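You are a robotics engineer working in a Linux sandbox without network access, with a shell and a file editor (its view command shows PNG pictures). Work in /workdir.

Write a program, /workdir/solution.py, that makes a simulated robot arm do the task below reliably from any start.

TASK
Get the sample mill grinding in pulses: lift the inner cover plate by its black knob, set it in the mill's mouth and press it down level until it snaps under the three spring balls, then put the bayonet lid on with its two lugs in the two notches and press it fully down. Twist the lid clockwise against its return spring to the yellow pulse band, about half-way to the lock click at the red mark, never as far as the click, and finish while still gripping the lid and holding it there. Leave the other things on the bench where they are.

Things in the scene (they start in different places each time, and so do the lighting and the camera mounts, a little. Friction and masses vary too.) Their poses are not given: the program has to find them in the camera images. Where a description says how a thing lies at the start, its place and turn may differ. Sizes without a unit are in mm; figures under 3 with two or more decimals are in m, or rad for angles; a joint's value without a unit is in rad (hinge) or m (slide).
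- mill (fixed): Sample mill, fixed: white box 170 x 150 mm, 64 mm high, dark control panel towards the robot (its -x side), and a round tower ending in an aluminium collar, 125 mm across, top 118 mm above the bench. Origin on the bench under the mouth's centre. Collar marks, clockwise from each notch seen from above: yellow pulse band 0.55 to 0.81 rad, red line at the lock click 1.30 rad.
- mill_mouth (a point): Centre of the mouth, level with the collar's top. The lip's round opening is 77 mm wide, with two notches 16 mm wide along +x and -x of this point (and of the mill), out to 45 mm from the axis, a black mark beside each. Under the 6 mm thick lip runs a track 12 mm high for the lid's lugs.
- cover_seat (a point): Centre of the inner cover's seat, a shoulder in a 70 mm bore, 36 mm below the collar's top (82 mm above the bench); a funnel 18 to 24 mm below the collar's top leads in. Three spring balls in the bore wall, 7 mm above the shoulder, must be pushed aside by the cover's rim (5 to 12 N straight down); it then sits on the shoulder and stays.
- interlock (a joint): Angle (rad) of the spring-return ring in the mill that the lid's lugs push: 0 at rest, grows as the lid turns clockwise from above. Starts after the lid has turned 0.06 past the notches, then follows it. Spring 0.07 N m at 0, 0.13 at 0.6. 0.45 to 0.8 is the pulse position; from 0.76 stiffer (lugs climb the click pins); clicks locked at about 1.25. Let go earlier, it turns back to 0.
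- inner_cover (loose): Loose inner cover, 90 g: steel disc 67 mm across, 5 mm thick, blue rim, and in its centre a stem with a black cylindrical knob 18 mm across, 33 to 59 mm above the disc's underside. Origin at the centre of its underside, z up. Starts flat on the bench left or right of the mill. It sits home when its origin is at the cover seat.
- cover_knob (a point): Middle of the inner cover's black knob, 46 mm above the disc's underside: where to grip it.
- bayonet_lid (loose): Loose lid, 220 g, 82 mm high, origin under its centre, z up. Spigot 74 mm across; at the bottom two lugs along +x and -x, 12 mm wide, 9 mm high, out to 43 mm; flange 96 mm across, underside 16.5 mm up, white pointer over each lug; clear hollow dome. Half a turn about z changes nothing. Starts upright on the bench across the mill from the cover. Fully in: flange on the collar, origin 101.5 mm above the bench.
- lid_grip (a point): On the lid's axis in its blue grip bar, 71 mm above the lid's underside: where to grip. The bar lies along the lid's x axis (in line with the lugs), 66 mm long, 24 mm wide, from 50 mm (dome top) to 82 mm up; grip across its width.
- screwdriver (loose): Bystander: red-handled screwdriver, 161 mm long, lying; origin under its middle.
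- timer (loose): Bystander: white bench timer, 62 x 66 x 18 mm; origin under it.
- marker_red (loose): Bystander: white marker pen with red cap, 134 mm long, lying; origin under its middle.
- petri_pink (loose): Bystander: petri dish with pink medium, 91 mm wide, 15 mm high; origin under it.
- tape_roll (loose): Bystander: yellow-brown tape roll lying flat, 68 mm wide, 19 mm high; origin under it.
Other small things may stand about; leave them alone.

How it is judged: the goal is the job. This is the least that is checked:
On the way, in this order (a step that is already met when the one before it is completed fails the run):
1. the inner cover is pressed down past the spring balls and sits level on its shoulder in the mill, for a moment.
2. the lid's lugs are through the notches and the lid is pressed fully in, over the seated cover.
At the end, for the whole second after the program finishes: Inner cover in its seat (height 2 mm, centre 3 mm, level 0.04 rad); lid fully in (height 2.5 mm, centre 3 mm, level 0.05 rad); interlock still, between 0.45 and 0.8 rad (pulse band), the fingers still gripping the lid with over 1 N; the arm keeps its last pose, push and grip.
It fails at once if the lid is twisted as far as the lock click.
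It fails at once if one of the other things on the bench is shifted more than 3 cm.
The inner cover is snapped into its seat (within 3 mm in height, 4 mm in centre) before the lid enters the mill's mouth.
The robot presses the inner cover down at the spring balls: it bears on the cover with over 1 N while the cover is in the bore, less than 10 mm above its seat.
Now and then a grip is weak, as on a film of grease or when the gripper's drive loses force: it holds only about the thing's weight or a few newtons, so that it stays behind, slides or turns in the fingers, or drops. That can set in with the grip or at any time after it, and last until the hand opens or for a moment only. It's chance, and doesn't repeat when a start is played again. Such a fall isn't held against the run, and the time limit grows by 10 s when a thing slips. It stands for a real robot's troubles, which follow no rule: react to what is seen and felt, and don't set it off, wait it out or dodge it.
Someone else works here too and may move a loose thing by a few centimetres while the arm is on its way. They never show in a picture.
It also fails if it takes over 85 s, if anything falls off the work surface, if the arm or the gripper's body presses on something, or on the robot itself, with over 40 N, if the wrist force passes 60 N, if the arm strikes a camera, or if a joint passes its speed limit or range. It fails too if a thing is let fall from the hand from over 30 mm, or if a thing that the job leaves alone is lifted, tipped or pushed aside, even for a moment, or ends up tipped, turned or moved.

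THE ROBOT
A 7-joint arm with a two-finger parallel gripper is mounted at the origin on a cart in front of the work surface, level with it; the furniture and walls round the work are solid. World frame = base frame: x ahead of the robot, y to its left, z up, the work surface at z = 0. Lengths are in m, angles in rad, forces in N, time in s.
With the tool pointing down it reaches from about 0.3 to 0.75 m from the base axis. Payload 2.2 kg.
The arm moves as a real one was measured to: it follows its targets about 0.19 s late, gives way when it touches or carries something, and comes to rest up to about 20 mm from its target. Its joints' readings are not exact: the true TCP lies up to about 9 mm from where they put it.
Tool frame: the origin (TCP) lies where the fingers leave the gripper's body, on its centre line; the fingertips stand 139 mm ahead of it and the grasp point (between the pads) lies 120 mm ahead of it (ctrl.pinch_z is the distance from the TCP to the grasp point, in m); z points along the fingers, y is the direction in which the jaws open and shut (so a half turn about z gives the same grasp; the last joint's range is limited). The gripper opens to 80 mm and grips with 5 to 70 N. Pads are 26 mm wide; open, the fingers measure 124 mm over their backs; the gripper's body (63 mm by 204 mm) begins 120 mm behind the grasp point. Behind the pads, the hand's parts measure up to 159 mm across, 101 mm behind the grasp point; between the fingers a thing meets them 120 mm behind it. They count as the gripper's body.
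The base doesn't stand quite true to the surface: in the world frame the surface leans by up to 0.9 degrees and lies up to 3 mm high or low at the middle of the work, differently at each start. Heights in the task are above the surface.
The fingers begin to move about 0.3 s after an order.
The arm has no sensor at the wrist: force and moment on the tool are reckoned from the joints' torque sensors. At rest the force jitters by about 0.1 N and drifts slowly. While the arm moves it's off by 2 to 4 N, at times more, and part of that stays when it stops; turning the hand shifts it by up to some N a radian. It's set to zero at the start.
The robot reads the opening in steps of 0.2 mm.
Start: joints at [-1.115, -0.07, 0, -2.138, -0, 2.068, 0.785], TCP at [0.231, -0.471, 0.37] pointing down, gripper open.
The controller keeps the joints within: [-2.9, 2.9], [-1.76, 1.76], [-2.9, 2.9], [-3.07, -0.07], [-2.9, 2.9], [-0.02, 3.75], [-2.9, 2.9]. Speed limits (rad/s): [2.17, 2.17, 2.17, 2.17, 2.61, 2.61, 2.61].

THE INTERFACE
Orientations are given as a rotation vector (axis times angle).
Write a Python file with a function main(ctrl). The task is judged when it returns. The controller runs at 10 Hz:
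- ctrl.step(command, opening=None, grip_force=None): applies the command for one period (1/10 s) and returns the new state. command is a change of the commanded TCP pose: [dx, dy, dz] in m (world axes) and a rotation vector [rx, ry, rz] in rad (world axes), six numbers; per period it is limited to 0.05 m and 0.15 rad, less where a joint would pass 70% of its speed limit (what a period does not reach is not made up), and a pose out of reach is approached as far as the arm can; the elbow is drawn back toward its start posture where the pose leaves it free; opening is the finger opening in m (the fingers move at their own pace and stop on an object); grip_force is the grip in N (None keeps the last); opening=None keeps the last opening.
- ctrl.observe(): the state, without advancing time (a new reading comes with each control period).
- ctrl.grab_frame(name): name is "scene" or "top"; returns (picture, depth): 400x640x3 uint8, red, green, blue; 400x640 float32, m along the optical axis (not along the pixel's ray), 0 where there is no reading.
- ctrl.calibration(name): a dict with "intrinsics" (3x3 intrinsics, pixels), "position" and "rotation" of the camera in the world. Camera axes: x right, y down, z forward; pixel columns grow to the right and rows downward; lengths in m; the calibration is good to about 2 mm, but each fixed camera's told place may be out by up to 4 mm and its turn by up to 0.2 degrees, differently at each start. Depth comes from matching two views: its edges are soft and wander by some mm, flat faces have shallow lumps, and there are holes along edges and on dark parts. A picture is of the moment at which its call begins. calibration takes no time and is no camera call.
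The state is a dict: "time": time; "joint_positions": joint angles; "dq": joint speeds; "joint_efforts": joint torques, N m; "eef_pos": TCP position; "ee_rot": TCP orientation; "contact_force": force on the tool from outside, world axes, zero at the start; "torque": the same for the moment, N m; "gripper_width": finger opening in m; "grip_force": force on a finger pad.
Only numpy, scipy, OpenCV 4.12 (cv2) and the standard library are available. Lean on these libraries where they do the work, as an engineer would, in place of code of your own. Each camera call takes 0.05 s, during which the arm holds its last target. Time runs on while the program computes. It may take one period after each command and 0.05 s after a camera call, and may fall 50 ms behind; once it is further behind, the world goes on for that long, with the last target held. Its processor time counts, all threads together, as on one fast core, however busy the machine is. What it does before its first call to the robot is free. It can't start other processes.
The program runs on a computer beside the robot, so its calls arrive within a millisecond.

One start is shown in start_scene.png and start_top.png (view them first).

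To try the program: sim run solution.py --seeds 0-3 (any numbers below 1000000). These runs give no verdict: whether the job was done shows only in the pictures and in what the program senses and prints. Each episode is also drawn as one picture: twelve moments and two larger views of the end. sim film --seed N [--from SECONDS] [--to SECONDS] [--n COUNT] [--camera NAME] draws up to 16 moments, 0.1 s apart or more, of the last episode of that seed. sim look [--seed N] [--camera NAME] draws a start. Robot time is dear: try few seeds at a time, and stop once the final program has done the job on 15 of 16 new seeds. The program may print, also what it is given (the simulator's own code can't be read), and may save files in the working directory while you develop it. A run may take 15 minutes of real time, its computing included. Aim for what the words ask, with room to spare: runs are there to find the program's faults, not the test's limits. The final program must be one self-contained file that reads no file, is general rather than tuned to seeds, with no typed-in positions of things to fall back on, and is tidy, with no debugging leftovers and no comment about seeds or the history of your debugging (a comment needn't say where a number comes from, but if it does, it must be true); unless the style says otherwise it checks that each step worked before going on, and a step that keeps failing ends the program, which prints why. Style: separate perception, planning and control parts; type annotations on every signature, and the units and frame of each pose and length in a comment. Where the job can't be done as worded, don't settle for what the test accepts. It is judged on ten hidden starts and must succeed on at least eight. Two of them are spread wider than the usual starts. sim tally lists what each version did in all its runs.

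View /workdir/start_scene.png

View /workdir/start_top.png

```bash
cd /workdir; ls -la; sim --help; sim run --help; sim look --help; sim film --help; python3 -c "import numpy,scipy,cv2;print(numpy.__version__,scipy.__version__,cv2.__version__)"; nproc
```

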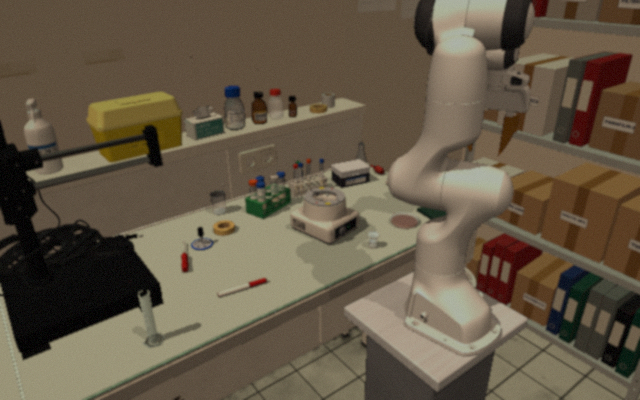

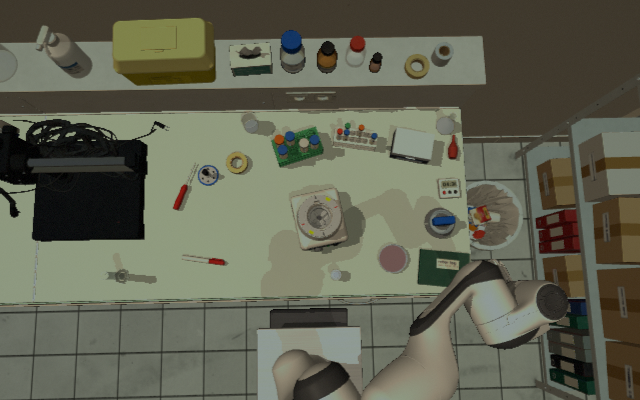

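```text
total 744
drwxr-xr-x  3 agent agent   4096 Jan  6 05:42 .
drwxr-xr-x 23 root  root    4096 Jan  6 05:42 ..
drwxr-xr-x  2 agent agent   4096 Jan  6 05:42 pics
-rw-r--r--  1 agent agent 415298 Jan  1  1970 start_scene.png
-rw-r--r--  1 agent agent 328734 Jan  1  1970 start_top.png
usage: sim [-h] {run,look,film,tally} ...

positional arguments:
  {run,look,film,tally}

options:
  -h, --help            show this help message and exit
usage: sim run [-h] [--seeds SEEDS] [--film] program

positional arguments:
  program

options:
  -h, --help     show this help message and exit
  --seeds SEEDS
  --film
usage: sim look [-h] [--seed SEED] [--camera CAMERA]

options:
  -h, --help       show this help message and exit
  --seed SEED
  --camera CAMERA
usage: sim film [-h] [--seed SEED] [--from START] [--to STOP] [--n N]
                [--camera CAMERA]

options:
  -h, --help       show this help message and exit
  --seed SEED
  --from START
  --to STOP
  --n N
  --camera CAMERA
2.3.5 1.16.1 4.12.0
4
```

```bash
cd /workdir; mkdir -p data; cat > cap.py <<'E'
import numpy as np, pickle, os, time
def main(ctrl):
    d={'state':ctrl.observe(),'pinch':ctrl.pinch_z}
    for n in ('top','scene'):
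        d[n+'_cal']=ctrl.calibration(n)
        d[n]=[ctrl.grab_frame(n) for _ in range(6)]
    k=len(os.listdir('data'))
    pickle.dump(d,open(f'data/c{k}.pkl','wb'))
    print(k,d['state'],d['top_cal'],d['scene_cal'], [a for a in dir(ctrl) if a[0]!='_'])
E
time sim run cap.py --seeds 0-7; ls data pics
```

```text
seed 0: ran (1.9 s)
  peaks (forces smoothed over 0.04 s; joint_speed as a share of its limit): {'wrist_N': 0.05, 'joint_speed': 0.0}
  printed:
    1 {'time': 0.0, 'joint_positions': array([-1.11500401e+00, -6.93723866e-02,  7.98723981e-06, -2.14070047e+00,
           -1.91845150e-07,  2.06775121e+00,  7.85007867e-01]), 'dq': array([-9.44423804e-04,  6.47585798e-05, -1.01156082e-03, -2.00174920e-04,
            3.67118197e-04,  8.82969398e-04,  7.37016540e-05]), 'joint_efforts': array([ -0.10147796, -28.04802277,  -0.14787413,  23.11898955,
             0.55873636,   2.51105702,   0.08450641]), 'eef_pos': array([ 0.23077062, -0.47074046,  0.36874584]), 'ee_rot': array([-2.66428248,  1.66111342,  0.00476552]), 'contact_force': array([0., 0., 0.]), 'torque': array([-0.00204461, -0.00132253, -0.00307542]), 'grip_force': 0.0, 'gripper_width': 0.080605} {'intrinsics': array([[511.25021264,   0.        , 315.24190617],
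           [  0.        , 511.25021264, 199.39759707],
           [  0.        ,   0.        ,   1.        ]]), 'position': array([ 0.28035291, -0.0099515 ,  1.59271896]), 'rotation': array([-2.13882205,  2.13126149, -0.16433959])} {'intrinsics': array([[481.61599371,   0.        , 308.938514  ],
           [  0.        , 481.61599371, 200.05902418],
           [  0.        ,   0.        ,   1.        ]]), 'position': array([-0.55600704,  0.74182601,  0.74276953]), 'rotation': array([-1.00930143,  2.09162148, -1.26985996])} ['MotionError', 'calibration', 'grab_frame', 'observe', 'pinch_z', 'step']
seed 1: ran (1.9 s)
  peaks (forces smoothed over 0.04 s; joint_speed as a share of its limit): {'wrist_N': 0.03, 'joint_speed': 0.0}
  printed:
    0 {'time': 0.0, 'joint_positions': array([-1.11499897e+00, -6.93756811e-02,  8.52616625e-07, -2.14071262e+00,
            1.32494498e-06,  2.06776290e+00,  7.84997821e-01]), 'dq': array([-0.00064443, -0.000283  ,  0.00104923,  0.00021005,  0.0003162 ,
            0.00063958,  0.00049793]), 'joint_efforts': array([  0.32153905, -28.11588036,   0.29866748,  23.10461307,
             0.57325658,   2.50629507,   0.08339478]), 'eef_pos': array([ 0.23076909, -0.47073948,  0.36874295]), 'ee_rot': array([-2.66428844,  1.66110375,  0.00476021]), 'contact_force': array([0., 0., 0.]), 'torque': array([ 0.00303485, -0.00694361,  0.00205434]), 'grip_force': 0.0, 'gripper_width': 0.080605} {'intrinsics': array([[511.25021264,   0.        , 315.24190617],
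           [  0.        , 511.25021264, 199.39759707],
           [  0.        ,   0.        ,   1.        ]]), 'position': array([ 0.30191687, -0.00679536,  1.58958849]), 'rotation': array([-2.13858072,  2.17924715, -0.14343573])} {'intrinsics': array([[481.61599371,   0.        , 308.938514  ],
           [  0.        , 481.61599371, 200.05902418],
           [  0.        ,   0.        ,   1.        ]]), 'position': array([-0.53164985,  0.76641079,  0.750304  ]), 'rotation': array([-1.06928301,  2.07489829, -1.27784293])} ['MotionError', 'calibration', 'grab_frame', 'observe', 'pinch_z', 'step']
seed 2: ran (1.9 s)
  peaks (forces smoothed over 0.04 s; joint_speed as a share of its limit): {'wrist_N': 0.08, 'joint_speed': 0.0}
  printed:
    2 {'time': 0.0, 'joint_positions': array([-1.11498888e+00, -6.93660218e-02,  4.12475771e-06, -2.14069944e+00,
           -4.15320716e-06,  2.06776845e+00,  7.85001210e-01]), 'dq': array([ 0.00036557,  0.00061264,  0.00019827, -0.00110117,  0.00036066,
            0.00068113, -0.00010651]), 'joint_efforts': array([ -0.20128601, -28.03191805,  -0.25871417,  23.12252379,
             0.55823235,   2.51282669,   0.07814736]), 'eef_pos': array([ 0.23077707, -0.47074121,  0.36874449]), 'ee_rot': array([-2.66430663,  1.6610918 ,  0.00475235]), 'contact_force': array([0., 0., 0.]), 'torque': array([ 0.00076432,  0.00398749, -0.00217174]), 'grip_force': 0.0, 'gripper_width': 0.080605} {'intrinsics': array([[511.25021264,   0.        , 315.24190617],
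           [  0.        , 511.25021264, 199.39759707],
           [  0.        ,   0.        ,   1.        ]]), 'position': array([ 0.26244933, -0.03145554,  1.61229253]), 'rotation': array([-2.09970393,  2.16398647, -0.15335165])} {'intrinsics': array([[481.61599371,   0.        , 308.938514  ],
           [  0.        , 481.61599371, 200.05902418],
           [  0.        ,   0.        ,   1.        ]]), 'position': array([-0.56219342,  0.73832311,  0.74849474]), 'rotation': array([-1.05286014,  2.07768984, -1.27400532])} ['MotionError', 'calibration', 'grab_frame', 'observe', 'pinch_z', 'step']
seed 3: ran (1.9 s)
  peaks (forces smoothed over 0.04 s; joint_speed as a share of its limit): {'wrist_N': 0.08, 'joint_speed': 0.0}
  printed:
    3 {'time': 0.0, 'joint_positions': array([-1.11495534e+00, -6.94001355e-02, -7.98872456e-07, -2.14072771e+00,
            8.06994542e-06,  2.06775403e+00,  7.85002931e-01]), 'dq': array([-5.56420222e-05,  4.12758956e-04, -3.20115844e-04, -7.00079847e-04,
            2.03190817e-04, -8.88625166e-04, -2.29718810e-04]), 'joint_efforts': array([ -0.42489522, -28.31109186,  -0.49735653,  23.03974378,
             0.54892646,   2.49261669,   0.08754844]), 'eef_pos': array([ 0.23078656, -0.47072344,  0.368748  ]), 'ee_rot': array([-2.66431233,  1.66105639,  0.0047546 ]), 'contact_force': array([0., 0., 0.]), 'torque': array([-0.00201983, -0.00280792, -0.0042938 ]), 'grip_force': 0.0, 'gripper_width': 0.080605} {'intrinsics': array([[511.25021264,   0.        , 315.24190617],
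           [  0.        , 511.25021264, 199.39759707],
           [  0.        ,   0.        ,   1.        ]]), 'position': array([ 0.25827303, -0.02215537,  1.60298127]), 'rotation': array([-2.12026722,  2.14823329, -0.16220404])} {'intrinsics': array([[481.61599371,   0.        , 308.938514  ],
           [  0.        , 481.61599371, 200.05902418],
           [  0.        ,   0.        ,   1.        ]]), 'position': array([-0.56234218,  0.75411555,  0.73320121]), 'rotation': array([-1.07410795,  2.04994259, -1.29658343])} ['MotionError', 'calibration', 'grab_frame', 'observe', 'pinch_z', 'step']
seed 4: ran (1.9 s)
  peaks (forces smoothed over 0.04 s; joint_speed as a share of its limit): {'wrist_N': 0.04, 'joint_speed': 0.0}
  printed:
    5 {'time': 0.0, 'joint_positions': array([-1.11499806e+00, -6.93851612e-02,  2.72783278e-06, -2.14071273e+00,
            2.43618334e-06,  2.06775755e+00,  7.84992094e-01]), 'dq': array([-0.00021569, -0.00046109, -0.00030066,  0.00019568,  0.00051649,
           -0.00016245, -0.00021739]), 'joint_efforts': array([  0.25711248, -28.21179849,   0.22076493,  23.07667361,
             0.56388239,   2.50552348,   0.07564199]), 'eef_pos': array([ 0.23076994, -0.47073761,  0.3687474 ]), 'ee_rot': array([-2.66429626,  1.66109386,  0.00475417]), 'contact_force': array([0., 0., 0.]), 'torque': array([ 0.00797539, -0.00572826,  0.00856465]), 'grip_force': 0.0, 'gripper_width': 0.080605} {'intrinsics': array([[511.25021264,   0.        , 315.24190617],
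           [  0.        , 511.25021264, 199.39759707],
           [  0.        ,   0.        ,   1.        ]]), 'position': array([ 0.29794724, -0.0054051 ,  1.58937591]), 'rotation': array([-2.11233315,  2.17847019, -0.17336797])} {'intrinsics': array([[481.61599371,   0.        , 308.938514  ],
           [  0.        , 481.61599371, 200.05902418],
           [  0.        ,   0.        ,   1.        ]]), 'position': array([-0.53788404,  0.77074889,  0.76810241]), 'rotation': array([-1.07197491,  2.08999816, -1.28375089])} ['MotionError', 'calibration', 'grab_frame', 'observe', 'pinch_z', 'step']
seed 5: ran (1.9 s)
  peaks (forces smoothed over 0.04 s; joint_speed as a share of its limit): {'wrist_N': 0.07, 'joint_speed': 0.0}
  printed:
    4 {'time': 0.0, 'joint_positions': array([-1.11499655e+00, -6.93606689e-02,  1.48696490e-06, -2.14069838e+00,
            3.43280185e-06,  2.06775600e+00,  7.84990532e-01]), 'dq': array([-0.00059139, -0.00095355, -0.00034828, -0.00029242,  0.00012465,
           -0.00103792, -0.00046992]), 'joint_efforts': array([ -0.15638885, -27.94589027,  -0.20943684,  23.13804659,
             0.55628525,   2.51900066,   0.08702858]), 'eef_pos': array([ 0.23077223, -0.47074172,  0.36874108]), 'ee_rot': array([-2.66429143,  1.66108834,  0.00476892]), 'contact_force': array([0., 0., 0.]), 'torque': array([-0.00067401,  0.00180412,  0.00289202]), 'grip_force': 0.0, 'gripper_width': 0.080605} {'intrinsics': array([[511.25021264,   0.        , 315.24190617],
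           [  0.        , 511.25021264, 199.39759707],
           [  0.        ,   0.        ,   1.        ]]), 'position': array([ 0.25821119, -0.02985337,  1.61303154]), 'rotation': array([-2.10916015,  2.15042641, -0.16553114])} {'intrinsics': array([[481.61599371,   0.        , 308.938514  ],
           [  0.        , 481.61599371, 200.05902418],
           [  0.        ,   0.        ,   1.        ]]), 'position': array([-0.55004643,  0.76485563,  0.74510736]), 'rotation': array([-1.0324814 ,  2.05548734, -1.28236516])} ['MotionError', 'calibration', 'grab_frame', 'observe', 'pinch_z', 'step']
seed 6: ran (1.9 s)
  peaks (forces smoothed over 0.04 s; joint_speed as a share of its limit): {'wrist_N': 0.06, 'joint_speed': 0.0}
  printed:
    6 {'time': 0.0, 'joint_positions': array([-1.11500440e+00, -6.93748878e-02,  1.29374050e-06, -2.14070513e+00,
           -5.76203237e-06,  2.06776763e+00,  7.84999103e-01]), 'dq': array([ 6.36419404e-05, -1.68527051e-04, -4.31715270e-04, -8.41799835e-05,
           -5.26207209e-05, -2.13993148e-04,  3.61315500e-04]), 'joint_efforts': array([  0.23961813, -28.05631963,   0.20338702,  23.11508243,
             0.56136499,   2.5127879 ,   0.07925261]), 'eef_pos': array([ 0.23076735, -0.47074365,  0.36874642]), 'ee_rot': array([-2.66429569,  1.66111359,  0.00475021]), 'contact_force': array([0., 0., 0.]), 'torque': array([0.00350872, 0.00127686, 0.00162737]), 'grip_force': 0.0, 'gripper_width': 0.080605} {'intrinsics': array([[511.25021264,   0.        , 315.24190617],
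           [  0.        , 511.25021264, 199.39759707],
           [  0.        ,   0.        ,   1.        ]]), 'position': array([ 0.28369906, -0.03249436,  1.61825712]), 'rotation': array([-2.16889759,  2.12050637, -0.14676032])} {'intrinsics': array([[481.61599371,   0.        , 308.938514  ],
           [  0.        , 481.61599371, 200.05902418],
           [  0.        ,   0.        ,   1.        ]]), 'position': array([-0.53073354,  0.77218567,  0.77474476]), 'rotation': array([-1.03207255,  2.08983384, -1.27498196])} ['MotionError', 'calibration', 'grab_frame', 'observe', 'pinch_z', 'step']
seed 7: ran (1.9 s)
  peaks (forces smoothed over 0.04 s; joint_speed as a share of its limit): {'wrist_N': 0.08, 'joint_speed': 0.0}
  printed:
    7 {'time': 0.0, 'joint_positions': array([-1.11497742e+00, -6.93671429e-02,  2.15377222e-07, -2.14071074e+00,
            2.44277381e-06,  2.06775666e+00,  7.84998753e-01]), 'dq': array([-8.65282863e-05, -1.25141205e-04,  4.09510305e-04, -5.38298357e-04,
            1.65651387e-04,  3.85889063e-04,  3.25247188e-05]), 'joint_efforts': array([ -0.32388654, -28.04403238,  -0.4038157 ,  23.12625597,
             0.55147147,   2.50515244,   0.08593804]), 'eef_pos': array([ 0.23077894, -0.47073438,  0.3687388 ]), 'ee_rot': array([-2.66429807,  1.66107377,  0.00477657]), 'contact_force': array([0., 0., 0.]), 'torque': array([-0.004283  ,  0.00286826,  0.00777031]), 'grip_force': 0.0, 'gripper_width': 0.080605} {'intrinsics': array([[511.25021264,   0.        , 315.24190617],
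           [  0.        , 511.25021264, 199.39759707],
           [  0.        ,   0.        ,   1.        ]]), 'position': array([ 0.27288503, -0.01740032,  1.58304086]), 'rotation': array([-2.13016153,  2.16431974, -0.17403751])} {'intrinsics': array([[481.61599371,   0.        , 308.938514  ],
           [  0.        , 481.61599371, 200.05902418],
           [  0.        ,   0.        ,   1.        ]]), 'position': array([-0.57474982,  0.74408181,  0.73477001]), 'rotation': array([-1.02200884,  2.048946  , -1.28957718])} ['MotionError', 'calibration', 'grab_frame', 'observe', 'pinch_z', 'step']
8 run
data:
c0.pkl
c1.pkl
c2.pkl
c3.pkl
c4.pkl
c5.pkl
c6.pkl
c7.pkl

pics:

real	0m55.465s
user	0m0.046s
sys	0m0.011s
```

```bash
cd /workdir; cat > v.py <<'E'
import numpy as np,pickle,cv2
from scipy.spatial.transform import Rotation as R
ims=[]
for k in range(8):
    d=pickle.load(open(f'data/c{k}.pkl','rb'))
    im=np.mean([f[0] for f in d['top']],0)[90:320,130:500]
    ims.append(cv2.resize(im,None,fx=2.2,fy=2.2,interpolation=cv2.INTER_CUBIC))
    a=np.array([f[0] for f in d['top']],float);z=np.array([f[1] for f in d['top']])
    print(a[:,240:280,200:280].std(0).mean(), z[:,240:280,200:280].std(0).mean(), z[0,240:280,200:280].std())
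o=np.vstack([np.hstack(ims[i:i+2]) for i in range(0,8,2)])
cv2.imwrite('a.png',np.clip(o[...,::-1]*1.2,0,255))
E
python3 v.py
```

View /workdir/a.png

```text
0.6204619692247936 0.015549722 0.09256302
0.6221923435262636 0.017536199 0.11159846
0.6218459342944647 0.016805472 0.10604688
0.6211703539744865 0.015617868 0.09381412
0.6130129310783256 0.014900763 0.08050143
0.6106313704595198 0.016592726 0.096507885
0.6265851155778832 0.018227763 0.10596829
0.6348687060575868 0.017587591 0.10369359
[ WARN:0@1.142] global loadsave.cpp:1063 imwrite_ Unsupported depth image for selected encoder is fallbacked to CV_8U.
```

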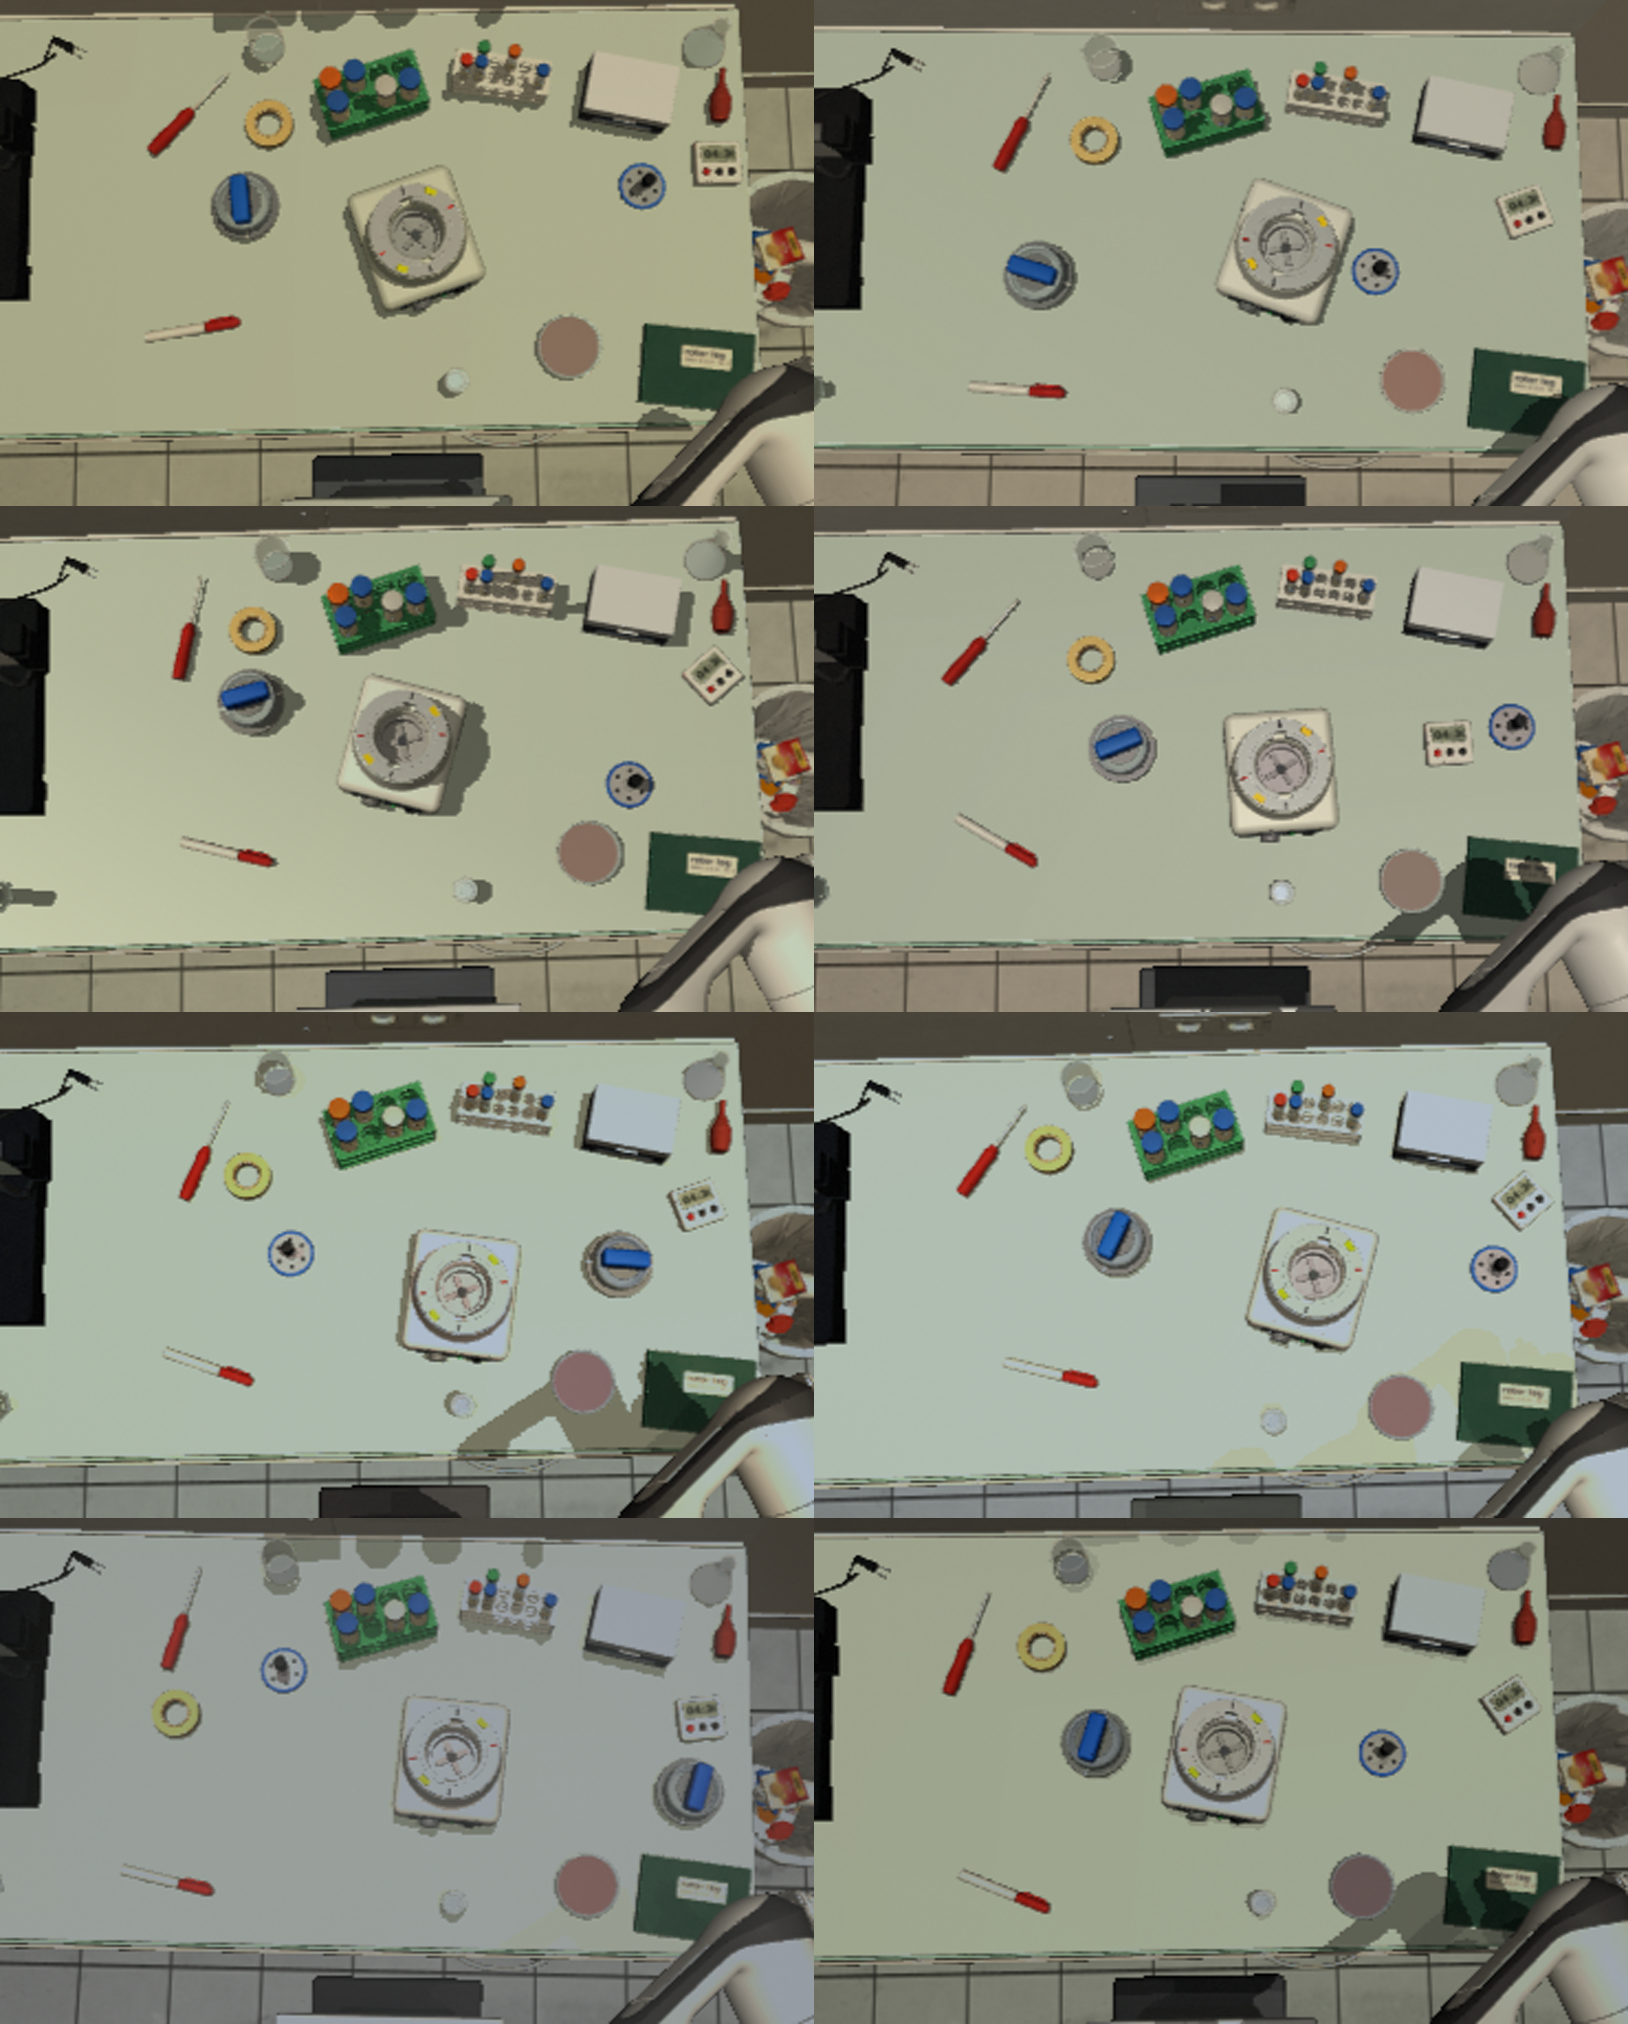

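```bash
cd /workdir; cat > v2.py <<'E'
import numpy as np,pickle,cv2
from scipy.spatial.transform import Rotation as R
def cloud(z,c):
    K=c['intrinsics'];v,u=np.mgrid[:400,:640]
    p=np.stack([(u-K[0,2])/K[0,0]*z,(v-K[1,2])/K[1,1]*z,z],-1)
    return p@R.from_rotvec(c['rotation']).as_matrix().T+c['position']
rows=[]
for k,cam,sl in ((1,'top',np.s_[120:270,200:440]),(4,'top',np.s_[120:270,200:440]),(1,'scene',np.s_[150:300,170:410]),(4,'scene',np.s_[150:300,170:410])):
    d=pickle.load(open(f'data/c{k}.pkl','rb'))
    im=d[cam][0][0][sl][...,::-1]
    z=d[cam][0][1];P=cloud(z,d[cam+'_cal'])
    h=cv2.applyColorMap(np.clip((P[...,2]+.02)/.16*255,0,255).astype(np.uint8),cv2.COLORMAP_TURBO);h[z==0]=0
    rows.append(cv2.resize(np.hstack([im,h[sl]]),None,fx=3.5,fy=3.5,interpolation=cv2.INTER_NEAREST))
    Z=np.array([f[1] for f in d[cam]]);ok=(Z>0).all(0)&(abs(P[...,2])<.01)
    print(np.median(Z.std(0)[ok]), P[...,2][ok].std())
cv2.imwrite('a.png',np.vstack(rows))
E
python3 v2.py
```

View /workdir/a.png

```text
0.0032423087 0.004021302833726691
0.003343548 0.005077173028150062
0.0022702455 0.004274026554744435
0.0022798283 0.004253938564103495
```

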